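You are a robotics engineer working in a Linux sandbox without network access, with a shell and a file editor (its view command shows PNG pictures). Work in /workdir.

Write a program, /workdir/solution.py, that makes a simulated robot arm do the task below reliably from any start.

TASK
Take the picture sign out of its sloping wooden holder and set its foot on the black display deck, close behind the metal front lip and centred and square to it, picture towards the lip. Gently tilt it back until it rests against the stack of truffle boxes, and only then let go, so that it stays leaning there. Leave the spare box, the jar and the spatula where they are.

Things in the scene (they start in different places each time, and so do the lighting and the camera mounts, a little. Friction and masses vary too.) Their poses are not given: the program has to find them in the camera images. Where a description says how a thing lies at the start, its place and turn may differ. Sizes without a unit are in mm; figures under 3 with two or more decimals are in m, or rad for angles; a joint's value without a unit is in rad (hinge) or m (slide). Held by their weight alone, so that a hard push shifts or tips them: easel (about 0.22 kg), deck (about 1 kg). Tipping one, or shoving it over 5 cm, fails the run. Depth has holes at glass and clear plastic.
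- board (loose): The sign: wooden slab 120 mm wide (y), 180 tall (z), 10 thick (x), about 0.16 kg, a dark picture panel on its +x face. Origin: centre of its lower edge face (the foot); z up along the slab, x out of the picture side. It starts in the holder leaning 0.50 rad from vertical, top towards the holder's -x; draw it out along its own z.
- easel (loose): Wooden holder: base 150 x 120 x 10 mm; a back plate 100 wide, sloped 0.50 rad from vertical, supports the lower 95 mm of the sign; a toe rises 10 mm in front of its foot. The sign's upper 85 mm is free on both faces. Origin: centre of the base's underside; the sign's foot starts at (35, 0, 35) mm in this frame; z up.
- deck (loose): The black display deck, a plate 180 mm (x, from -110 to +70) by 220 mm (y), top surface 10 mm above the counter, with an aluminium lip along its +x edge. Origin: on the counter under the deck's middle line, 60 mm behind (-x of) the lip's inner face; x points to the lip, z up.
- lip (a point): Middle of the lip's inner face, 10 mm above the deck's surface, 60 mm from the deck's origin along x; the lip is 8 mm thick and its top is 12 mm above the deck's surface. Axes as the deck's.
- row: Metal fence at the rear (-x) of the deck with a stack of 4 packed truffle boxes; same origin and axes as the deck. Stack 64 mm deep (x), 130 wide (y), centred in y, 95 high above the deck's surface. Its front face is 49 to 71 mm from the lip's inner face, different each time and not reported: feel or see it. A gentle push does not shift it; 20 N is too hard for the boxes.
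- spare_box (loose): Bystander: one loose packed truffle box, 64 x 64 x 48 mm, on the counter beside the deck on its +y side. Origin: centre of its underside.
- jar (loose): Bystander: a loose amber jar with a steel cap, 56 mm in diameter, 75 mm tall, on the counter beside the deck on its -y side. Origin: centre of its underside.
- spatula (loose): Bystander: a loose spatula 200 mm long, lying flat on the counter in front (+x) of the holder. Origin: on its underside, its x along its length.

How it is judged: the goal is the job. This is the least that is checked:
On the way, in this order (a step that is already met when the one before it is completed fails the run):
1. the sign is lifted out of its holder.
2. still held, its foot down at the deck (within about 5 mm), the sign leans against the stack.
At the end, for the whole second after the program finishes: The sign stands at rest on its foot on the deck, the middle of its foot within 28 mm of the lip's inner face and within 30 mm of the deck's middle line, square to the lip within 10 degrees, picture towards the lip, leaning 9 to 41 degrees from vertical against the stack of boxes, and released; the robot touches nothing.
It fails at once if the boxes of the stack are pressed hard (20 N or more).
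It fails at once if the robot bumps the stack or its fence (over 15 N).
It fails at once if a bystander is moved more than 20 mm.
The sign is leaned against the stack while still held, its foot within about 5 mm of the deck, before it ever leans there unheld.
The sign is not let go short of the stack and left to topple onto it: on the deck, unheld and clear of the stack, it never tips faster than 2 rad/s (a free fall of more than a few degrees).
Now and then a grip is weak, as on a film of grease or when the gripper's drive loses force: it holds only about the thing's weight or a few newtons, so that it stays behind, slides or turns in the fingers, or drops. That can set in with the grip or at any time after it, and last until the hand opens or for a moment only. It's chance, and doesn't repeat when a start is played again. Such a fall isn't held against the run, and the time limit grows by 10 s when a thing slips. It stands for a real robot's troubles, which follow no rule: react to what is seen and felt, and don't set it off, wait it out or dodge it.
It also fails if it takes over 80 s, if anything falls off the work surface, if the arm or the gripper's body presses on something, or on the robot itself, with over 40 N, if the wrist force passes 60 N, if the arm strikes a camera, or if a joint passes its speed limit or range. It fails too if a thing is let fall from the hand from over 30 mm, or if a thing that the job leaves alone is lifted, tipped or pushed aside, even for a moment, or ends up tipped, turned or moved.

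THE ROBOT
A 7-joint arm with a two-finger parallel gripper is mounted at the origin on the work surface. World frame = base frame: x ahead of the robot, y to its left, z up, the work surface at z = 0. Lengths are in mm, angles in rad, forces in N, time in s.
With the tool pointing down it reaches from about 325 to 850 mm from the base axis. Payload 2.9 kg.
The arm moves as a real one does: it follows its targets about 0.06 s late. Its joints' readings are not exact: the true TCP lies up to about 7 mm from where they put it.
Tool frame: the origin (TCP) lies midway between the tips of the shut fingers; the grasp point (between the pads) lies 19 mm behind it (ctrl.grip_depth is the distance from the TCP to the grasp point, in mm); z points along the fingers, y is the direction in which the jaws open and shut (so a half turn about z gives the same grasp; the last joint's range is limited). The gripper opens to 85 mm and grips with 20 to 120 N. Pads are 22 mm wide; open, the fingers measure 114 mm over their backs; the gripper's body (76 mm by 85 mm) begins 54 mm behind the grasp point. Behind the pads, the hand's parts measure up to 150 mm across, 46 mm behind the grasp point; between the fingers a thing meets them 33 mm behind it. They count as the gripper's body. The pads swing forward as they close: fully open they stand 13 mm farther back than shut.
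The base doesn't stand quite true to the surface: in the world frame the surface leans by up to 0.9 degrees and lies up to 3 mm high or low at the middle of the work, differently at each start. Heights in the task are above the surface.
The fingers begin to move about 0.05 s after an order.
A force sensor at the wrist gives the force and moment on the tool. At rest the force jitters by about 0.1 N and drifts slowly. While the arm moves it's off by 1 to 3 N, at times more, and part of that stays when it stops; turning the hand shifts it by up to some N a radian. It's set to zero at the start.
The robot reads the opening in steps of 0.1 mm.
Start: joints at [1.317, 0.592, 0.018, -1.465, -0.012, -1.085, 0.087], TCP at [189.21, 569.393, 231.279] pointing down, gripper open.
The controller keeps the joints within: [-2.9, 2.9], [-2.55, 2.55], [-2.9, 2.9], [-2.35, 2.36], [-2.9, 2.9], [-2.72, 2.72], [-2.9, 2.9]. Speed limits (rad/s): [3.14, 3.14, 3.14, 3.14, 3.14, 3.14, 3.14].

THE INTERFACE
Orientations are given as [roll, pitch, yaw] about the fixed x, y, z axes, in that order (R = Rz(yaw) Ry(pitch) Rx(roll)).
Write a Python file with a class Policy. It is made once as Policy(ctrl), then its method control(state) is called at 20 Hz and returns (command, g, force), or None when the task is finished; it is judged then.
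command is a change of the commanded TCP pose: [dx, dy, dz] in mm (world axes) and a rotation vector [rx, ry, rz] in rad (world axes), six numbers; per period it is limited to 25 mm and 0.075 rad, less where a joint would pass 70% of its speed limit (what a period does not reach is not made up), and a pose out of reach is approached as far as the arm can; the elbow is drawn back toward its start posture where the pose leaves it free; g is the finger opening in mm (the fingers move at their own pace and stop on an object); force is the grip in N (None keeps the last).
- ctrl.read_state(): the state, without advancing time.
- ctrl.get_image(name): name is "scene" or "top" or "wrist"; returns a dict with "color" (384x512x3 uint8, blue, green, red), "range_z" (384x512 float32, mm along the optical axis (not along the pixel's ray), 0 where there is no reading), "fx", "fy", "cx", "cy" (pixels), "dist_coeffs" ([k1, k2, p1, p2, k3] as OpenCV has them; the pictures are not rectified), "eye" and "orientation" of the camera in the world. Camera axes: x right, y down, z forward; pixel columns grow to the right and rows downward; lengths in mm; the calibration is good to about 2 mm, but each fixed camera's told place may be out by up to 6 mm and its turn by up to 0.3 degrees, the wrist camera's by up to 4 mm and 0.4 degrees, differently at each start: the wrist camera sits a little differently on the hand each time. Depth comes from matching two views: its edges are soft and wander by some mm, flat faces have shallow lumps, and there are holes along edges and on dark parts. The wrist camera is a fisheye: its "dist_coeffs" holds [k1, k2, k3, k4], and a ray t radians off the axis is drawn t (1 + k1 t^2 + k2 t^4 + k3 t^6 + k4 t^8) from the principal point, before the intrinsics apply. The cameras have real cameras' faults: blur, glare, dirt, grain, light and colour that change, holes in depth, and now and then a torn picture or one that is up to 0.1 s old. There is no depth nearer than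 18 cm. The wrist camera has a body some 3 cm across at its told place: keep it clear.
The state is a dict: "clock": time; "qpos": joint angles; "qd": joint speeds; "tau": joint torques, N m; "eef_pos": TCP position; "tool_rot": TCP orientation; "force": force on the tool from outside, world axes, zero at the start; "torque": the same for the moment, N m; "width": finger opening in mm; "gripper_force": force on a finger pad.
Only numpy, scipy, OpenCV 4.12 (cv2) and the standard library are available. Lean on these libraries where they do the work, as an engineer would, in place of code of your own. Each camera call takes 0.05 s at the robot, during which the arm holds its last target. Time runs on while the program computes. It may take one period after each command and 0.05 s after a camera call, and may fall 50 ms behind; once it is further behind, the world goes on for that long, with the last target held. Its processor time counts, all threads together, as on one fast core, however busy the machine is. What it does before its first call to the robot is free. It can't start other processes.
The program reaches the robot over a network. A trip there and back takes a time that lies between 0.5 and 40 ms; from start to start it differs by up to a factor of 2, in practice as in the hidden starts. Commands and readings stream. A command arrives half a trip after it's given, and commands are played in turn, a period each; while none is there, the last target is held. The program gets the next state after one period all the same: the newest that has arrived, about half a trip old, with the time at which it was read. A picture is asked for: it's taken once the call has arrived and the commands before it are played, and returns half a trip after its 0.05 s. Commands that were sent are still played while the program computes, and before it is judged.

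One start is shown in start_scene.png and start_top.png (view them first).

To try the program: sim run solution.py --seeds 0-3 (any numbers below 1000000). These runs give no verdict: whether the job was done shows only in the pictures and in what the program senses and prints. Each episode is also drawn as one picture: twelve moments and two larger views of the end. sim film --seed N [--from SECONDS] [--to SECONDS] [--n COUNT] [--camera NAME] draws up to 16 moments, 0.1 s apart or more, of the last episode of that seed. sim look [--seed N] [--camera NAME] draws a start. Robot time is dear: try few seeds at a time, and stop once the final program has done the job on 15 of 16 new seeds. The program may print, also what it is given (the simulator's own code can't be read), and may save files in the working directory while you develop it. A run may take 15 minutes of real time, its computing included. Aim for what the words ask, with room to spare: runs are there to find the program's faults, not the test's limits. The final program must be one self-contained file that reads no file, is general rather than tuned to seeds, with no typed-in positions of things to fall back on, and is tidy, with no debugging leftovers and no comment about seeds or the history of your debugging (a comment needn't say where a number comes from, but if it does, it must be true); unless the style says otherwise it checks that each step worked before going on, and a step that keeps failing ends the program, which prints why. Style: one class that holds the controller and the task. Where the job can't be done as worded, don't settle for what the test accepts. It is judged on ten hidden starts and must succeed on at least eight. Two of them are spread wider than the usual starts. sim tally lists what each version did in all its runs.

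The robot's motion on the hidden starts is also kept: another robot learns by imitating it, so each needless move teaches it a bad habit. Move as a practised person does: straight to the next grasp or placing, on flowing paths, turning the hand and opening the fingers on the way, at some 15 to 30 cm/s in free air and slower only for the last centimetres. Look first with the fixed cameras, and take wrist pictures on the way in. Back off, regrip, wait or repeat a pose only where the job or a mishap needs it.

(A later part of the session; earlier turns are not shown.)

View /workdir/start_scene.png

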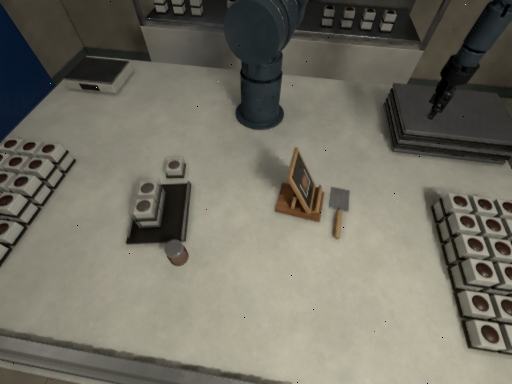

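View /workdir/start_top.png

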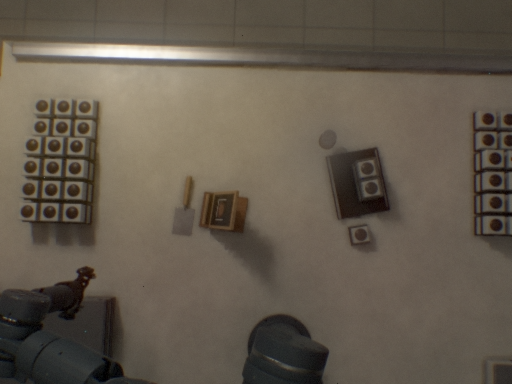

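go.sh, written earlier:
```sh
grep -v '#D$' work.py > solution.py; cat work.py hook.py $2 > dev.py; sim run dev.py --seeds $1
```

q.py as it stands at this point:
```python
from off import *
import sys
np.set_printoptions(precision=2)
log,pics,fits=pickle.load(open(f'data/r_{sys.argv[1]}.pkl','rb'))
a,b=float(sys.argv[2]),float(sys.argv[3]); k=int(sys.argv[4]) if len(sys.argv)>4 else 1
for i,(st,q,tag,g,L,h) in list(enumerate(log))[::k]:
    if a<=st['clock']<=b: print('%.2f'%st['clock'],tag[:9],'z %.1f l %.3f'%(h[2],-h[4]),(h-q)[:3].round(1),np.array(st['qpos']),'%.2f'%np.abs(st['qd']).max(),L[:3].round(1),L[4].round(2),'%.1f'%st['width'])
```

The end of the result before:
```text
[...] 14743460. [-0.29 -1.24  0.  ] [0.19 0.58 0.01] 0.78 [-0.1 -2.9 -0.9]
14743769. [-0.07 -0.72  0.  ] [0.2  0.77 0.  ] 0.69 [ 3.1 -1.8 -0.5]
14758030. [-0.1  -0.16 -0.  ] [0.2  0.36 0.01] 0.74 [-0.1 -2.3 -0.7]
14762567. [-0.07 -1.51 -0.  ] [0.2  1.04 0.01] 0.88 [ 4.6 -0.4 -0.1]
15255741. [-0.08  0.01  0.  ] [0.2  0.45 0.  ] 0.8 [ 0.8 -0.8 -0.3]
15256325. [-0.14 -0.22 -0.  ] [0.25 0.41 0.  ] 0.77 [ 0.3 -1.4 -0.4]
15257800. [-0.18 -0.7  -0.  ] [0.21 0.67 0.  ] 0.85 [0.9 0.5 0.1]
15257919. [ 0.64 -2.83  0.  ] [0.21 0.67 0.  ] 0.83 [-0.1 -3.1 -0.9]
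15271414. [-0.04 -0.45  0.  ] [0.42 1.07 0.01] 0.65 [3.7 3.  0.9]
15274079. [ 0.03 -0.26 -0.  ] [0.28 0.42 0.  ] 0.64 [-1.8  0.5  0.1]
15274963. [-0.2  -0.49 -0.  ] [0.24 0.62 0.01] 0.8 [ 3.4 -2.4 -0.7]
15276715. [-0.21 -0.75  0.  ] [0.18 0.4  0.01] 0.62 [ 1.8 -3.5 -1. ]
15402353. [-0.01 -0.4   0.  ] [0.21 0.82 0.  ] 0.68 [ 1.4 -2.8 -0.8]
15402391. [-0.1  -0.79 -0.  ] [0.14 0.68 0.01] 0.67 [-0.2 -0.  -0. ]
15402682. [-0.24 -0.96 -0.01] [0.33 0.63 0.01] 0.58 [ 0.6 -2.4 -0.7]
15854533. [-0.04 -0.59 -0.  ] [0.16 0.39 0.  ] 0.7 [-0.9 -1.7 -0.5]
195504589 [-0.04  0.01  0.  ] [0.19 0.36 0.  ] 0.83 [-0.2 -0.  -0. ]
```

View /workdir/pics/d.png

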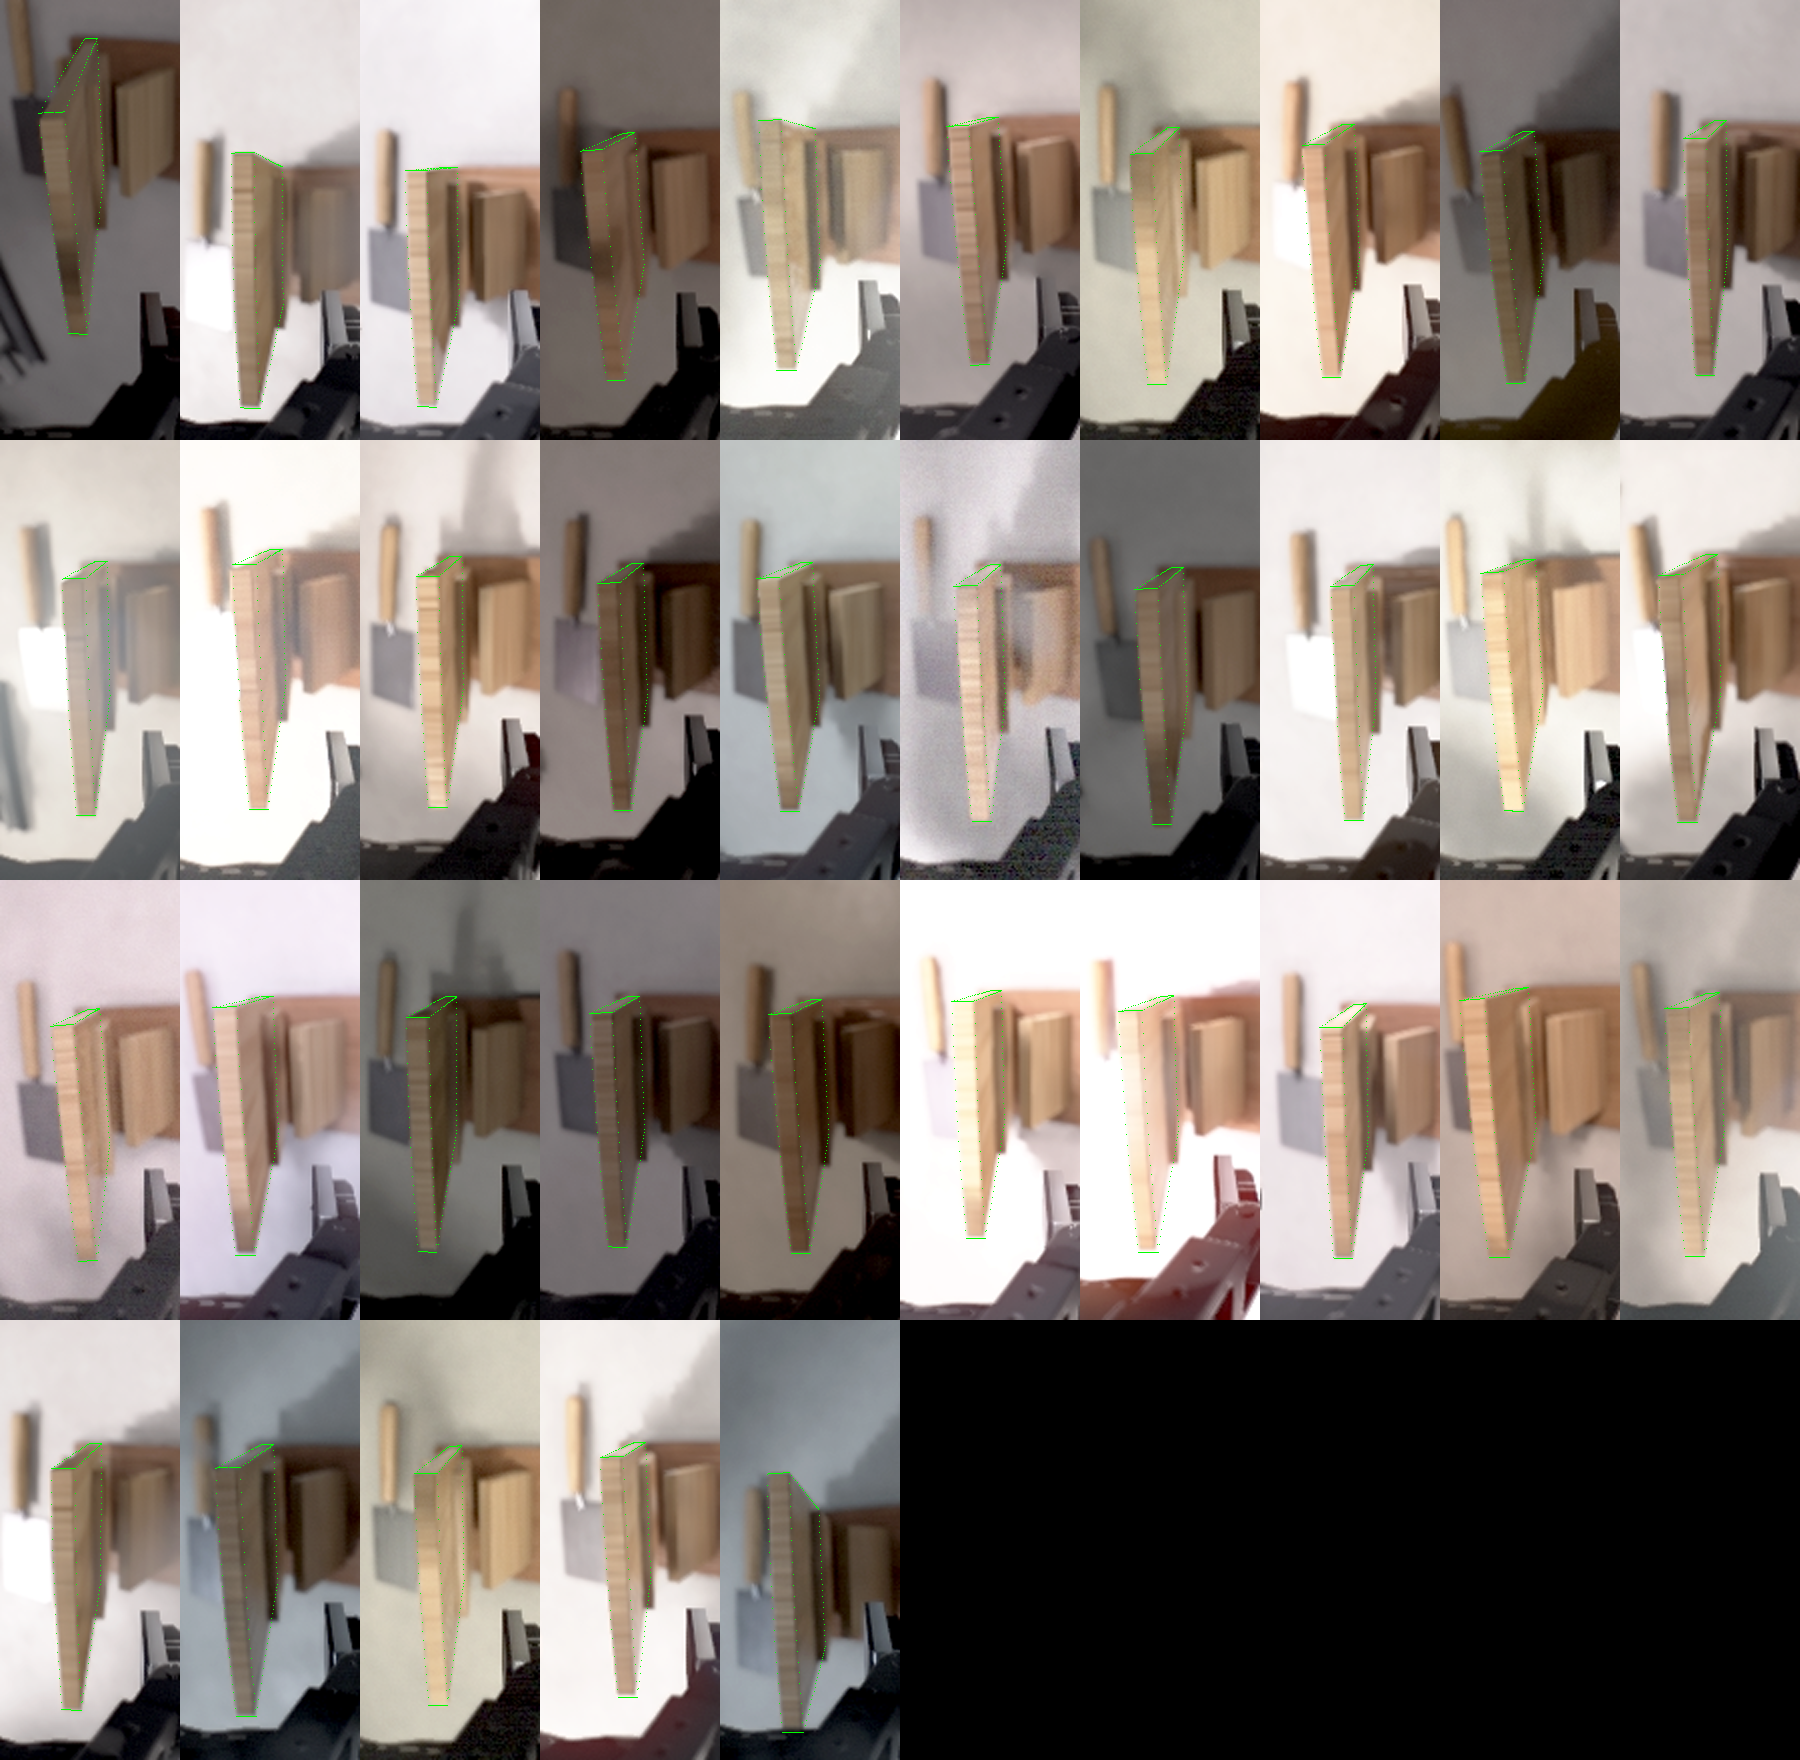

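```bash
cd /workdir && bash go.sh 101,103,300-305 | grep -vE "slab|size|score|drawn|behind|warmth|printed|  sign "
```

```text
seed 101: ran (13.46 s)
  peaks (forces smoothed over 0.04 s; joint_speed as a share of its limit): {'wrist_N': 6.41, 'joint_speed': 0.21}
    data/r_124252050.pkl
       slant 0.0 0
       grip [   0.597   -0.847 -137.956    0.003    0.001   -0.003] [ 4.4 -0.1  4.7  0.1 -1.6  0.1]
       held change [ 0.     1.812 -2.245  0.     0.     0.011] 0.75 0.2972641 0.75 0.2972999
       bands -13.0 [-3.63  1.73]
       deck [ 600.578 -238.396    3.657    1.587    0.012   -0.019] [ 6.607 -3.369 -0.215 -0.035  0.003 -0.005] 0.8727272727272727 -0.5135710470293873
       touch -0.36 [42.01  9.8   0.24] [ 1.1  0.8  4.   0.2 -0.4  0. ] [ -0.8 -10.8]
       stack 0.054 0.0 [53.153  0.008 13.397 -0.001 -0.528  0.001] 0.8756583818599495
       seated 0 5 edge 0.8 top 0.0 back [0.  0.2 0.4 0.6 1.  1.4 1.  0.7 0.8 0.8] Fx 5.7
    Done: the sign leans against the stack.
seed 103: ran (12.86 s)
  peaks (forces smoothed over 0.04 s; joint_speed as a share of its limit): {'wrist_N': 7.32, 'joint_speed': 0.28}
    data/r_124251786.pkl
       slant 0.0 0
       grip [  -0.38    -1.561 -138.506    0.003    0.003   -0.004] [ 3.9  0.1  4.1 -0.  -1.2  0. ]
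       held change [-0.    -0.009 -2.25  -0.     0.     0.   ] 0.8125 0.31959867 0.796875 0.31921
       bands 0.0 [4.55 3.42]
       deck [ 476.446 -231.171   -2.25     1.759    0.007   -0.009] [ 4.242 -0.975  1.161  0.048  0.009 -0.   ] 0.9345794392523364 -0.51997004609333
       touch -0.1 [42.35  9.76  0.19] [ 1.4 -0.   4.8  0.  -0.5 -0. ] [ 3.9 -6.1]
       stack 0.054 0.0 [52.807  0.125 13.101  0.001 -0.487  0.   ] 0.7610069212854746
       seated 0 5 edge 0.5 top 0.0 back [0.  0.  0.2 0.4 1.1 1.4 1.1 1.1 1.3 1.4] Fx 5.1
    Done: the sign leans against the stack.
seed 300: ran (13.36 s)
  peaks (forces smoothed over 0.04 s; joint_speed as a share of its limit): {'wrist_N': 12.88, 'joint_speed': 0.22}
    data/r_124260750.pkl
       slant 0.0 0
       grip [  -0.041   -0.297 -138.572    0.003    0.002   -0.002] [ 6.6  0.3  8.5  0.2 -1.9  0. ]
       held change [-0.    -0.002 -1.125 -0.     0.     0.   ] 0.7301587301587301 0.31171766 0.7301587301587301 0.31170887
       bands 0.0 [2.79 1.16]
       deck [ 526.114 -306.033   -1.444    1.333    0.007   -0.011] [ 6.285  4.559 -3.365  0.006  0.01  -0.008] 0.9111111111111111 -3.701536104063975
       touch -0.23 [42.28  9.77  0.17] [ 0.8  0.3  4.7  0.2 -0.3  0. ] [ 6.7 -3.3]
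       stack 0.047 0.0 [53.085  0.051 13.03   0.001 -0.455  0.   ] 0.8344796211535481
       seated 0 5 edge 0.7 top 0.0 back [0.  0.1 0.3 0.5 1.1 1.5 0.7 0.4 0.6 0.4] Fx 5.4
    Done: the sign leans against the stack.
seed 301: ran (15.31 s)
  peaks (forces smoothed over 0.04 s; joint_speed as a share of its limit): {'wrist_N': 20.76, 'joint_speed': 0.28}
    data/r_124254313.pkl
       slant 0.2 0
       grip [   0.285   -1.085 -138.641    0.003   -0.      -0.003] [ 1.  -0.7  0.6  0.2 -0.2 -0.1]
       held change [ 0.     2.942 -2.996  0.     0.    -0.007] 0.6705882352941176 0.3151586 0.6705882352941176 0.31488943
       bands -14.0 [-3.62  2.55]
       deck [ 512.008 -225.131   -3.411    1.799   -0.001    0.007] [ 6.296  0.334 -1.109  0.012  0.001 -0.005] 0.9230769230769231 -0.34887123775419904
    At 7.4 s the hand bumped into something.
       held change [-0.     2.546 -8.253 -0.     0.    -0.007] 0.6705882352941176 0.31004786 0.6705882352941176 0.3097215
       bands -14.0 [-3.81  2.29]
       deck [ 512.285 -224.999   -3.329    1.798   -0.       0.007] [ 0.278  0.132  0.082 -0.001  0.    -0.   ] 0.9345794392523364 0.08436733504735223
       touch 6.03 [43.3   9.12  0.17] [ 2.7 -1.1 17.6  0.8 -0.9 -0.2] [ 6.9 -3.1]
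       stack 0.057 0.0 [53.038 -0.021 13.065  0.001 -0.464 -0.   ] 0.8284368889333376
       seated 0 5 edge 0.4 top 0.0 back [0.  0.1 0.3 0.5 0.9 1.3 1.  0.7 0.8 0.8] Fx 6.2
    Done: the sign leans against the stack.
seed 302: ran (13.06 s)
  peaks (forces smoothed over 0.04 s; joint_speed as a share of its limit): {'wrist_N': 18.58, 'joint_speed': 0.22}
    data/r_125498331.pkl
       slant 0.0 0
       grip [   0.238   -1.237 -137.681    0.003    0.003   -0.003] [ 4.8 -0.3  3.1  0.1 -1.1  0. ]
       held change [ 0.     0.739 -3.377  0.     0.     0.   ] 0.676923076923077 0.36755797 0.676923076923077 0.3675236
       bands -1.0 [3.22 1.68]
       deck [ 597.345 -197.183    1.124    1.555    0.005   -0.014] [-3.3    2.827  5.101  0.017  0.005 -0.004] 0.9886363636363636 -0.8205110020862165
       touch -0.44 [44.21  9.69  0.08] [-0.2 -0.3  6.2  0.2 -0.1 -0. ] [15.5  5.5]
       stack 0.05 0.0 [52.888  0.046 12.596 -0.    -0.374  0.   ] 0.768153716512856
       seated 0 5 edge 0.5 top 0.0 back [-0.   0.1  0.3  0.5  0.9  1.5  0.8  0.6  0.8  0.6] Fx 5.7
    Done: the sign leans against the stack.
seed 303: ran (12.66 s)
  peaks (forces smoothed over 0.04 s; joint_speed as a share of its limit): {'wrist_N': 6.31, 'joint_speed': 0.26}
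    data/r_125574528.pkl
       slant 0.0 0
       grip [  -0.686   -0.728 -138.615    0.005    0.004   -0.002] [ 3.7 -0.2  7.1 -0.2 -1.   0. ]
       held change [ 0.    -1.385 -0.731  0.     0.    -0.011] 0.7540983606557377 0.35019782 0.7704918032786885 0.3503158
       bands 1.0 [6.84 4.95]
       deck [ 475.36  -199.814   -1.288    1.348    0.009   -0.007] [ 4.928 10.938  1.558  0.053  0.002 -0.009] 0.8923076923076924 -1.226386480807864
       touch -0.0 [43.04  9.74  0.22] [ 0.6 -0.1  5.3 -0.1 -0.2 -0. ] [ 0.9 -9.1]
       stack 0.047 0.0 [52.854  0.05  13.201  0.    -0.507  0.   ] 0.7733707001106502
       seated 0 5 edge 0.7 top 0.0 back [0.  0.  0.1 0.4 0.8 1.3 0.4 0.4 0.5 0.2] Fx 5.0
    Done: the sign leans against the stack.
seed 304: ran (16.16 s)
  peaks (forces smoothed over 0.04 s; joint_speed as a share of its limit): {'wrist_N': 8.58, 'joint_speed': 0.25}
    data/r_125786575.pkl
       slant 0.0 0
       grip [  -0.113   -1.843 -138.07     0.003    0.004   -0.004] [ 5.4  0.7  7.3  0.1 -1.7  0.2]
       held change [-0.     4.865  0.056 -0.    -0.     0.026] 0.7301587301587301 0.33194396 0.6825396825396826 0.33137837
       bands 1.0 [3.76 3.08]
       deck [484.036 370.192   1.706   1.597  -0.007  -0.003] [ 0.832 10.274 -0.714 -0.064  0.001 -0.01 ] 0.8985507246376812 7.297097614302718
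       touch 0.2 [41.01  9.76  0.27] [ 1.1  0.6  4.9 -0.  -0.3  0. ] [ -4.6 -14.6]
       stack 0.042 0.0 [53.102 -0.287 12.953 -0.    -0.548 -0.001] 0.34962782962560013
       seated 0 5 edge -0.0 top 0.0 back [0.  0.3 0.4 0.7 1.5 1.  0.4 0.3 0.8 1.4] Fx 7.0
    Done: the sign leans against the stack.
seed 305: ran (12.01 s)
  peaks (forces smoothed over 0.04 s; joint_speed as a share of its limit): {'wrist_N': 10.66, 'joint_speed': 0.23}
    data/r_126140940.pkl
       slant 0.0 0
       grip [   0.481   -0.898 -138.245    0.004    0.002   -0.003] [ 5.3  0.6  6.   0.2 -1.6  0. ]
       held change [ 0.     4.505 -3.699 -0.     0.     0.026] 0.8064516129032258 0.3352289 0.8225806451612904 0.3345212
       bands 0.0 [3.35 2.08]
       deck [ 528.619 -310.474   -7.115    1.553   -0.007   -0.002] [  2.086 -15.412  -1.15    0.059   0.009  -0.003] 0.8661417322834646 -0.8811260401697503
       touch 3.67 [44.36  9.36  0.18] [ 1.8  2.4 12.9  0.1 -0.7  0.1] [ 5.4 -4.6]
       stack 0.003 0.0 [53.865  0.007 13.026 -0.001 -0.424  0.001] 0.9691604556668114
       seated 0 1 edge 1.0 top 0.0 back [0.  0.  0.  0.  0.1 0.3 0.6 0.9 1.3 1.9] Fx 6.9
    Done: the sign leans against the stack.
8 run
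```

```bash
cd /workdir && sed -i "s/'%.1f'%st\['width'\])/'%.1f %.1f'%(st['width'],st['gripper_force']))/; s/np.array(st\['qpos'\]),//" q.py; python3 q.py 124254313 3.9 6.8 4;  python3 q.py 124254313 6.8 8.2; python3 q.py 124254313 8.2 11 3; echo; python3 q.py 126140940 3 6.5 4; python3 q.py 126140940 6.5 10.2; echo; python3 - <<'E'
import pickle,numpy as np
log,_,_=pickle.load(open('/workdir/data/r_125498331.pkl','rb'))
for l in log:
    if np.linalg.norm(l[0]['force'])>9: print(l[0]['clock'],l[2],l[4].round(1),l[0]['width'])
E
```

```text
4.01 carry/tra z 190.5 l 0.495 [  1.5  13.5 -26.9] 0.44 [ 3.1  0.6 -2.7] 0.7 9.8 20.4
4.21 carry/tra z 239.4 l 0.495 [ -2.2  17.9 -26.6] 0.65 [ 3.4 -0.3 -3.5] 0.7 9.8 20.4
4.41 carry/tra z 282.7 l 0.480 [-11.1  28.3  -7. ] 0.64 [4.2 2.6 0.4] 0.61 9.8 20.5
4.61 carry/tra z 297.0 l 0.425 [-13.6  26.8   4.6] 0.56 [ 2.6 -0.6 -1.9] 0.68 9.8 20.5
4.81 carry/tra z 295.9 l 0.361 [-14.2  27.8   1.6] 0.53 [ 2.3  0.2 -0.4] 0.54 9.8 20.4
5.01 carry/tra z 298.2 l 0.299 [-14.   28.1   1.9] 0.52 [ 3.6  1.2 -2.1] 0.44 9.8 20.4
5.21 carry/tra z 300.1 l 0.237 [-14.   28.4   1.9] 0.51 [ 0.7 -0.5 -4. ] 0.34 9.8 20.4
5.41 carry/tra z 302.0 l 0.176 [-12.5  25.    5.3] 0.48 [ 2.5  0.7 -0.1] 0.28 9.8 20.4
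5.61 carry/tra z 293.9 l 0.136 [-10.4   9.8  19.3] 0.22 [ 3.4  2.3 -0.8] 0.18 9.8 20.4
5.81 carry/tra z 261.7 l 0.117 [ 2.  -1.  24.6] 0.45 [ 0.4 -0.7 -1.1] 0.22 9.8 20.4
6.06 set_down/ z 226.5 l 0.123 [-2.   2.4 12.2] 0.05 [ 3.   0.5 -2.4] 0.02 9.8 20.8
6.26 set_down/ z 204.8 l 0.139 [-0.6 -0.9 15.8] 0.24 [ 2.3 -0.9 -2.3] 0.24 9.8 21.2
6.46 set_down/ z 175.3 l 0.162 [-1.  -1.3  8.7] 0.21 [ 3.1  1.2 -1.3] 0.23 9.8 21.2
6.66 set_down/ z 160.0 l 0.165 [-0.6  0.   3.9] 0.09 [ 1.6 -0.1 -2.4] 0.24 9.8 21.2
6.81 set_down/ z 154.8 l 0.164 [0.9 0.4 5.1] 0.10 [ 1.1  0.1 -1.8] 0.24 9.8 21.2
6.86 set_down/ z 152.3 l 0.165 [0.9 0.7 4.1] 0.09 [ 1.2 -0.5 -1.7] 0.25 9.8 21.2
6.91 set_down/ z 150.0 l 0.166 [-0.  0. -8.] 0.04 [ 3.1 -2.2  9.5] -0.13 9.8 23.3
6.96 set_down/ z 149.6 l 0.166 [ 0.3 -0.  -8.4] 0.02 [ 3.7 -1.7 11.3] -0.32 9.8 23.1
7.01 set_down/ z 149.7 l 0.167 [ 0.3  0.3 -8.3] 0.04 [1.9 0.3 2.5] 0.23 9.8 21.9
7.06 set_down/ z 150.2 l 0.168 [ 0.2  0.9 -7.8] 0.05 [ 2.   0.2 -2.5] 0.25 9.8 21.2
7.11 set_down/ z 150.8 l 0.170 [-0.2  1.5 -7.2] 0.06 [ 2.5 -0.8 -1.9] 0.26 9.8 21.2
7.16 set_down/ z 150.9 l 0.172 [-1.   2.1 -7.1] 0.04 [ 2.7  0.2 -2.2] 0.26 9.8 21.2
7.21 set_down/ z 151.4 l 0.173 [-1.4  2.3 -6.6] 0.03 [ 1.8  0.6 -2.6] 0.24 9.8 21.2
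7.26 set_down/ z 152.4 l 0.172 [-1.3  2.  -5.5] 0.05 [ 1.8 -0.1 -1.9] 0.24 9.8 21.2
7.31 set_down/ z 153.7 l 0.170 [-1.2  1.4 -4.3] 0.04 [ 2.4 -0.5 -1.7] 0.27 9.8 21.2
7.36 set_down/ z 154.8 l 0.169 [-1.1  1.  -3.2] 0.04 [ 2.  -0.3 -2. ] 0.26 9.8 21.2
7.41 carry/tra z 155.7 l 0.168 [-0.9  1.  -4. ] 0.03 [ 1.6 -0.2 -1.8] 0.25 9.8 21.2
7.46 carry/tra z 156.5 l 0.168 [-0.8  1.2 -5. ] 0.03 [ 1.1 -0.6 -2.3] 0.29 9.8 21.2
7.51 carry/tra z 157.4 l 0.168 [-1.6  1.8 -7.5] 0.09 [ 1.8 -0.3 -2.6] 0.26 9.8 21.2
7.56 carry/tra z 159.2 l 0.170 [ -2.8   2.5 -11. ] 0.13 [ 1.9 -0.1 -2.7] 0.21 9.8 21.2
7.61 carry/tra z 162.3 l 0.170 [ -3.    3.  -14.8] 0.18 [ 1.6 -0.1 -3. ] 0.26 9.8 21.2
7.66 carry/tra z 167.3 l 0.170 [ -2.8   3.3 -18.1] 0.26 [ 1.8 -0.2 -2.6] 0.26 9.8 21.2
7.71 carry/tra z 174.4 l 0.169 [ -2.4   3.4 -21. ] 0.34 [ 0.6  0.7 -3. ] 0.28 9.8 21.2
7.76 carry/tra z 183.2 l 0.168 [ -2.1   3.6 -23.6] 0.39 [ 0.1 -2.  -2. ] 0.26 9.8 21.2
7.81 carry/tra z 193.4 l 0.168 [ -2.    3.9 -26.4] 0.46 [ 1.2 -2.3 -3. ] 0.28 9.8 21.2
7.86 carry/tra z 204.8 l 0.168 [ -2.2   4.2 -28.9] 0.54 [ 1.6 -2.2 -3.2] 0.28 9.8 21.2
7.91 carry/tra z 217.7 l 0.168 [ -2.3   4.4 -29.8] 0.60 [ 1.1 -0.3 -3. ] 0.26 9.8 21.2
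7.96 carry/tra z 231.9 l 0.168 [ -2.1   4.  -28.1] 0.64 [ 2.7 -0.9 -0.9] 0.23 9.8 21.2
8.01 carry/tra z 246.5 l 0.167 [ -1.6   2.8 -24.4] 0.61 [-0.1 -1.2 -1.1] 0.23 9.8 21.2
8.06 carry/tra z 260.3 l 0.165 [ -0.9   1.  -20. ] 0.54 [ 1.9  0.5 -1.2] 0.26 9.8 21.2
8.11 carry/tra z 272.2 l 0.163 [ -0.2  -0.8 -16. ] 0.45 [ 1.1  0.9 -0.8] 0.28 9.8 21.2
8.16 carry/tra z 282.1 l 0.161 [  0.2  -2.4 -12.5] 0.36 [ 1.3  0.3 -1.5] 0.27 9.8 21.2
8.21 carry/tra z 290.0 l 0.159 [ 0.6 -4.  -9. ] 0.27 [ 0.5 -1.1 -2.2] 0.26 9.8 21.2
8.36 carry/tra z 303.7 l 0.144 [  2.3 -13.1   6.5] 0.16 [-1.7 -0.1  0.2] 0.54 9.8 21.2
8.51 carry/tra z 297.0 l 0.131 [ 2.4 -1.1 22.6] 0.44 [ 2.1  0.1 -0.5] 0.04 9.8 21.2
8.66 carry/tra z 275.6 l 0.118 [ 2.2  2.  32.1] 0.50 [ 2.9 -0.1  1.4] 0.14 9.8 21.2
8.81 carry/tra z 245.1 l 0.119 [ 1.3  1.3 20.2] 0.30 [ 1.6 -1.  -2.8] 0.2 9.8 21.2
9.01 set_down/ z 226.3 l 0.121 [ 1.   2.9 19.1] 0.13 [ 1.6 -0.1 -0.2] 0.16 9.8 21.2
9.16 set_down/ z 205.7 l 0.137 [ 0.3 -0.5 17.3] 0.25 [ 1.7  0.8 -0.7] 0.3 9.8 21.2
9.31 set_down/ z 181.7 l 0.161 [-0.9 -0.3 11.4] 0.20 [ 3.4 -0.5 -1.8] 0.22 9.8 21.2
9.46 set_down/ z 164.7 l 0.168 [-1.  -0.5  3.8] 0.14 [ 1.5 -0.1 -3.3] 0.27 9.8 21.2
9.61 set_down/ z 158.6 l 0.167 [-0.  -0.1  5. ] 0.10 [ 1.9 -0.1 -1.5] 0.22 9.8 21.2
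9.76 set_down/ z 152.4 l 0.166 [0.7 0.2 4.2] 0.08 [ 1.8 -0.9 -1.8] 0.24 9.8 21.2
9.91 lean_back z 149.3 l 0.167 [ 1.1  0.1 -6.4] 0.01 [ 5.5 -1.3 22.1] -1.01 9.8 24.5
10.06 lean_back z 149.4 l 0.174 [-2.1  2.1 -7.9] 0.14 [ 1.4 -1.3  4.7] 0.15 9.8 22.3
10.21 lean_back z 154.0 l 0.195 [-2.3  3.4 -1.2] 0.22 [ 2.6  0.2 -1.8] 0.24 9.8 21.2
10.36 lean_back z 155.6 l 0.217 [ 1.3 -0.7  2.3] 0.22 [ 1.3 -0.4 -1. ] 0.37 9.8 21.2
10.51 lean_back z 151.6 l 0.244 [-1.4  2.4  0.1] 0.13 [ 1.6  0.6 -2.1] 0.32 9.8 21.2
10.66 lean_back z 150.7 l 0.263 [-0.1  0.4  0.8] 0.15 [ 1.6  0.  -1.5] 0.4 9.8 21.2
10.81 lean_back z 149.1 l 0.284 [-0.4  2.1  0.5] 0.11 [ 2.1  0.5 -1.9] 0.39 9.8 21.2
10.96 lean_back z 148.2 l 0.301 [-0.3  1.3  0.8] 0.12 [ 2.   0.1 -2.4] 0.45 9.8 21.2

3.01 grasp/fol z 216.5 l 0.516 [  4.3 -12.   15.5] 0.21 [1.2 1.1 1.6] 0.47 56.0 0.0
3.21 grasp/fol z 192.3 l 0.517 [ 1.3 -5.1 13.5] 0.25 [ 0.9  2.5 -1.1] 0.41 56.0 0.0
3.41 grasp/fol z 167.6 l 0.511 [-0.2 -3.8  6.6] 0.23 [ 0.9  2.3 -2.6] 0.45 56.0 0.0
3.61 grasp/fol z 157.5 l 0.511 [-1.2  1.3  0.6] 0.06 [ 0.6  2.4 -0.2] 0.43 37.5 0.0
3.81 grasp z 155.3 l 0.510 [-2.3  4.8 -2.7] 0.08 [ 1.7  0.7 -0.8] 0.41 19.3 0.0
4.01 carry/tra z 155.4 l 0.512 [-1.5  4.1 -7.4] 0.08 [ 3.9  1.3 -0.2] -0.2 9.8 20.6
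4.21 carry/tra z 166.5 l 0.507 [  1.1   7.3 -20.6] 0.31 [ 0.9 -0.2 -3. ] 0.47 9.2 62.3
4.41 carry/tra z 202.0 l 0.509 [ -3.5  14.1 -30.4] 0.51 [ 0.4 -0.1 -4.3] 0.61 9.2 62.3
4.61 carry/tra z 253.5 l 0.510 [ -1.4  24.2 -21.9] 0.57 [ 3.6  0.9 -3.1] 0.51 9.2 62.3
4.81 carry/tra z 286.1 l 0.482 [ 0.7 33.  -3.1] 0.31 [ 1.5  3.4 -0.6] 0.49 9.2 62.3
5.01 carry/tra z 290.8 l 0.429 [ 1.1 30.6  0.2] 0.29 [-1.2  2.2 -3.1] 0.57 9.2 62.3
5.21 carry/tra z 294.9 l 0.373 [ 2.7 29.2  3. ] 0.29 [-0.   3.4 -1.2] 0.45 9.2 62.4
5.41 carry/tra z 293.0 l 0.320 [ 2.3 28.9 -0.3] 0.29 [ 1.   0.2 -1.7] 0.4 9.2 62.4
5.61 carry/tra z 293.9 l 0.266 [ 2.3 28.7 -0.8] 0.29 [ 0.4  2.4 -0.8] 0.34 9.2 62.3
5.81 carry/tra z 295.3 l 0.212 [ 2.3 28.6 -0.7] 0.29 [-0.8  1.  -0.5] 0.27 9.2 62.3
6.01 carry/tra z 294.1 l 0.162 [ 0.4 15.4  9.4] 0.22 [-1.9  0.7 -1.8] 0.35 9.2 62.3
6.21 carry/tra z 274.9 l 0.135 [ 2.6 -1.9 24.3] 0.39 [-1.6  1.4  1. ] 0.3 9.2 62.3
6.41 carry/tra z 235.6 l 0.134 [-0.1 -3.3 13.2] 0.32 [-0.2  0.6 -2.4] 0.19 9.2 62.3
6.56 set_down/ z 220.6 l 0.135 [-1.6  2.1  8.5] 0.16 [ 0.   2.8 -2.4] 0.22 9.2 62.3
6.61 set_down/ z 220.2 l 0.138 [ 0.1  4.6 13.6] 0.25 [2.3 0.3 0.9] -0.03 9.2 62.3
6.66 set_down/ z 217.1 l 0.142 [ 1.   4.3 16.1] 0.28 [ 0.5 -0.7  2. ] 0.13 9.2 62.3
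6.71 set_down/ z 210.1 l 0.149 [-0.6  3.7 14.6] 0.29 [ 1.3  1.9 -2.7] 0.21 9.2 62.3
6.76 set_down/ z 202.6 l 0.157 [-2.1  3.  12.9] 0.28 [ 1.7  0.6 -1.1] 0.23 9.2 62.3
6.81 set_down/ z 195.5 l 0.166 [-3.3  2.5 11.7] 0.26 [-0.4  0.9 -1.2] 0.23 9.2 62.3
6.86 set_down/ z 188.0 l 0.174 [-4.3  2.2 10.2] 0.22 [ 0.8  1.3 -0.9] 0.25 9.2 62.3
6.91 set_down/ z 181.0 l 0.182 [-4.6  1.8  9.4] 0.20 [ 0.9  2.3 -2.7] 0.24 9.2 62.3
6.96 set_down/ z 175.1 l 0.186 [-3.8  0.7  9. ] 0.17 [ 0.3  1.8 -1.2] 0.26 9.2 62.3
7.01 set_down/ z 169.8 l 0.187 [-2.4 -0.7  7.9] 0.19 [-0.8  0.8 -1.9] 0.27 9.2 62.3
7.06 set_down/ z 165.1 l 0.187 [-0.6 -1.8  6.3] 0.18 [-0.   1.4 -1.1] 0.28 9.2 62.3
7.11 set_down/ z 161.5 l 0.187 [ 1.4 -2.4  5.1] 0.15 [-0.5  1.9 -1.8] 0.28 9.2 62.3
7.16 set_down/ z 159.1 l 0.186 [ 2.8 -2.2  5.1] 0.11 [-0.4  1.2 -1.4] 0.28 9.2 62.3
7.21 set_down/ z 157.0 l 0.187 [ 2.8 -1.3  5.4] 0.09 [ 1.   1.7 -1.8] 0.23 9.2 62.3
7.26 set_down/ z 155.1 l 0.188 [ 2.4 -0.4  5.8] 0.09 [ 0.1  1.9 -1.3] 0.24 9.2 62.3
7.31 set_down/ z 153.2 l 0.188 [2.3 0.3 6.3] 0.10 [ 1.1  1.5 -1.6] 0.21 9.2 62.3
7.36 set_down/ z 151.0 l 0.188 [2.3 0.6 5.7] 0.10 [ 0.9  1.5 -1.4] 0.24 9.2 62.3
7.41 set_down/ z 148.5 l 0.189 [2.  0.7 4.6] 0.09 [ 0.5  0.7 -2.2] 0.26 9.2 62.3
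7.46 set_down/ z 146.0 l 0.191 [1.6 1.1 3.6] 0.06 [ 1.1  1.7 -2.2] 0.25 9.2 62.3
7.51 set_down z 144.1 l 0.192 [1.3 1.5 2.1] 0.05 [ 1.1  1.1 -2.2] 0.2 9.2 62.3
7.56 lean_back z 142.9 l 0.191 [ 1.2 -0.1 -5. ] 0.05 [ 2.7  4.  11.2] -0.42 9.2 64.3
7.61 lean_back z 142.9 l 0.190 [ 1.4 -0.7 -5.5] 0.03 [2.8 2.2 6.9] -0.69 9.2 63.4
7.66 lean_back z 142.9 l 0.191 [ 2.1 -0.3 -5.8] 0.05 [ 2.7  4.2 11.6] -0.39 9.2 64.3
7.71 lean_back z 142.9 l 0.194 [ 1.8  0.3 -6.2] 0.07 [1.3 3.3 9.3] 0.01 9.2 64.0
7.76 lean_back z 142.7 l 0.198 [ 1.   1.2 -6.6] 0.10 [-0.2 -0.3  6.8] 0.4 9.2 63.5
7.81 lean_back z 142.8 l 0.204 [-0.8  3.  -6.6] 0.15 [ 1.2 -0.1  3.5] 0.09 9.2 63.1
7.86 lean_back z 143.3 l 0.211 [-2.5  4.1 -5.7] 0.22 [ 0.3  0.7 -2.8] 0.26 9.2 62.4
7.91 lean_back z 145.0 l 0.218 [-3.4  3.8 -2.9] 0.23 [ 1.7  1.6 -2.2] 0.16 9.2 62.4
7.96 lean_back z 147.5 l 0.222 [-1.9  0.4  0.6] 0.22 [ 1.2  1.  -1. ] 0.27 9.2 62.4
8.01 lean_back z 148.5 l 0.229 [ 0.5 -2.6  2.2] 0.19 [-0.9  0.7 -0.8] 0.36 9.2 62.3
8.06 lean_back z 147.6 l 0.239 [ 1.2 -2.6  1.9] 0.18 [-0.8  0.6 -1. ] 0.38 9.2 62.3
8.11 lean_back z 146.1 l 0.252 [-0.3 -0.3  1. ] 0.20 [ 0.6  1.  -2.2] 0.31 9.2 62.3
8.16 lean_back z 144.8 l 0.261 [-1.8  1.8  0.4] 0.14 [ 0.9  1.7 -2.2] 0.3 9.2 62.3
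8.21 lean_back z 143.9 l 0.268 [-1.7  2.4 -0.3] 0.13 [ 0.1  1.4 -1.3] 0.31 9.2 62.3
8.26 lean_back z 143.4 l 0.274 [-0.4  1.9 -0.4] 0.14 [ 0.2  1.  -1.8] 0.35 9.2 62.3
8.31 lean_back z 143.3 l 0.280 [ 0.4  1.3 -0. ] 0.14 [ 0.3  0.8 -1.1] 0.38 9.2 62.3
8.36 lean_back z 143.3 l 0.287 [0.3 1.  0.6] 0.16 [ 0.5  1.1 -1.4] 0.36 9.2 62.3
8.41 lean_back z 143.1 l 0.294 [-0.2  1.1  1.1] 0.14 [ 0.2  1.2 -0.8] 0.37 9.2 62.3
8.46 lean_back z 142.7 l 0.301 [-0.3  1.3  1. ] 0.13 [-0.1  1.6 -1.6] 0.38 9.2 62.3
8.51 lean_back z 142.0 l 0.307 [-0.1  1.5  0.7] 0.12 [-0.1  1.3 -2.5] 0.39 9.2 62.3
8.56 lean_back z 141.4 l 0.314 [0.1 1.7 0.3] 0.12 [ 0.4  1.  -2.1] 0.39 9.2 62.3
8.61 lean_back z 141.0 l 0.320 [0.  1.8 0.2] 0.13 [ 0.7  1.1 -1.6] 0.39 9.2 62.3
8.66 lean_back z 140.7 l 0.326 [-0.1  1.7  0.2] 0.12 [ 0.2  1.6 -2.3] 0.4 9.2 62.3
8.71 lean_back z 140.5 l 0.331 [-0.2  1.4  0.4] 0.11 [ 0.6  1.6 -1.3] 0.42 9.2 62.3
8.76 lean_back z 140.3 l 0.337 [-0.1  1.2  0.6] 0.11 [ 0.4  1.7 -1.7] 0.42 9.2 62.3
8.81 lean_back z 140.1 l 0.342 [0.1 1.2 0.7] 0.11 [ 0.7  1.4 -1.5] 0.44 9.2 62.3
8.86 lean_back z 139.7 l 0.348 [0.1 1.4 0.7] 0.11 [ 0.3  1.9 -1.8] 0.43 9.2 62.3
8.91 lean_back z 139.3 l 0.353 [0.1 1.5 0.5] 0.11 [ 0.7  1.9 -1.8] 0.44 9.2 62.3
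8.96 lean_back z 138.9 l 0.359 [-0.   1.5  0.4] 0.11 [ 0.8  1.7 -2. ] 0.44 9.2 62.3
9.01 lean_back z 138.6 l 0.364 [-0.1  1.4  0.3] 0.10 [ 0.9  1.9 -1.8] 0.45 9.2 62.3
9.06 lean_back z 138.4 l 0.369 [-0.1  1.2  0.3] 0.10 [ 0.2  1.5 -1.3] 0.47 9.2 62.3
9.11 lean_back z 138.2 l 0.373 [-0.1  1.1  0.4] 0.10 [ 0.6  1.3 -1.6] 0.47 9.2 62.3
9.16 lean_back z 138.0 l 0.378 [0.  1.1 0.5] 0.10 [ 0.8  2.1 -1.5] 0.47 9.2 62.3
9.21 lean_back z 137.7 l 0.383 [0.1 1.2 0.5] 0.10 [ 0.4  1.8 -1.5] 0.47 9.2 62.3
9.26 lean_back z 137.4 l 0.388 [0.1 1.2 0.5] 0.10 [ 0.5  1.6 -2. ] 0.47 9.2 62.3
9.31 lean_back z 137.2 l 0.392 [0.  1.2 0.4] 0.09 [ 0.5  2.  -1.8] 0.48 9.2 62.3
9.36 lean_back z 136.9 l 0.397 [-0.   1.1  0.4] 0.09 [ 0.7  1.7 -1.8] 0.5 9.2 62.3
9.41 lean_back z 136.6 l 0.401 [-0.1  1.1  0.3] 0.09 [ 0.8  1.7 -2. ] 0.5 9.2 62.3
9.46 lean_back z 136.4 l 0.405 [-0.1  1.   0.3] 0.09 [ 0.4  1.4 -1.7] 0.5 9.2 62.3
9.51 lean_back z 136.2 l 0.409 [-0.   1.   0.4] 0.09 [ 0.7  1.9 -1.9] 0.51 9.2 62.3
9.56 lean_back z 136.0 l 0.414 [0.  1.1 0.4] 0.09 [ 0.8  0.9 -1.7] 0.41 9.2 62.3
9.61 lean_back z 135.8 l 0.418 [-0.   1.5  0.5] 0.09 [ 1.9  1.  -1.2] 0.16 9.2 62.4
9.66 lean_back z 135.6 l 0.423 [0.  2.  0.6] 0.09 [ 2.9  1.  -0.8] -0.06 9.2 62.4
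9.71 lean_back z 135.5 l 0.427 [0.1 2.4 0.6] 0.09 [ 3.9  1.5 -0.5] -0.36 9.2 62.4
9.76 lean_back z 135.3 l 0.431 [0.1 2.2 0.4] 0.09 [ 5.5  1.8 -0.5] -0.77 9.2 62.4
9.81 let_go z 135.1 l 0.436 [0.1 1.9 0.3] 0.06 [7.8 1.5 0.4] -1.35 9.2 62.5
9.86 let_go z 134.6 l 0.437 [ 0.   1.6 -0.2] 0.02 [7.4 1.5 0.4] -1.27 9.2 62.6
9.91 let_go z 134.4 l 0.436 [ 0.2  0.7 -0.5] 0.03 [ 1.3  2.2 -0.9] 0.35 15.2 0.0
9.96 let_go/fo z 134.8 l 0.435 [ 0.1  1.  -1.7] 0.01 [ 0.7  2.  -0.5] 0.4 22.6 0.0
10.01 let_go/fo z 134.8 l 0.435 [ 0.4  1.8 -3.4] 0.02 [ 0.4  1.6 -0. ] 0.4 29.3 0.0
10.06 let_go/fo z 134.5 l 0.437 [ 0.5  3.7 -6.7] 0.03 [ 0.7  1.7 -0.8] 0.37 29.9 0.0
10.11 let_go/fo z 135.2 l 0.439 [  0.6   5.9 -10.9] 0.12 [ 0.   1.3 -1. ] 0.4 29.9 0.0
10.16 let_go/fo z 137.0 l 0.441 [  0.    8.1 -15.3] 0.21 [ 0.6  1.5 -0.9] 0.37 29.9 0.0

7.8583 lean_back [-1.   2.5  9.   0.5  0.3  0. ] 9.798
7.9083 lean_back [-0.5  3.6 12.5  0.8  0.1  0. ] 9.798
7.9583 lean_back [ 2.7 -1.2 14.  -0.3 -0.9 -0.1] 9.798
8.0083 lean_back [ 1.7 -5.5 18.1 -1.3 -0.7 -0.1] 9.798
8.0583 lean_back [-0.  -5.3 16.1 -1.3 -0.1 -0. ] 9.798
8.1083 lean_back [-0.6 -3.7 12.1 -1.1  0.   0. ] 9.798
```

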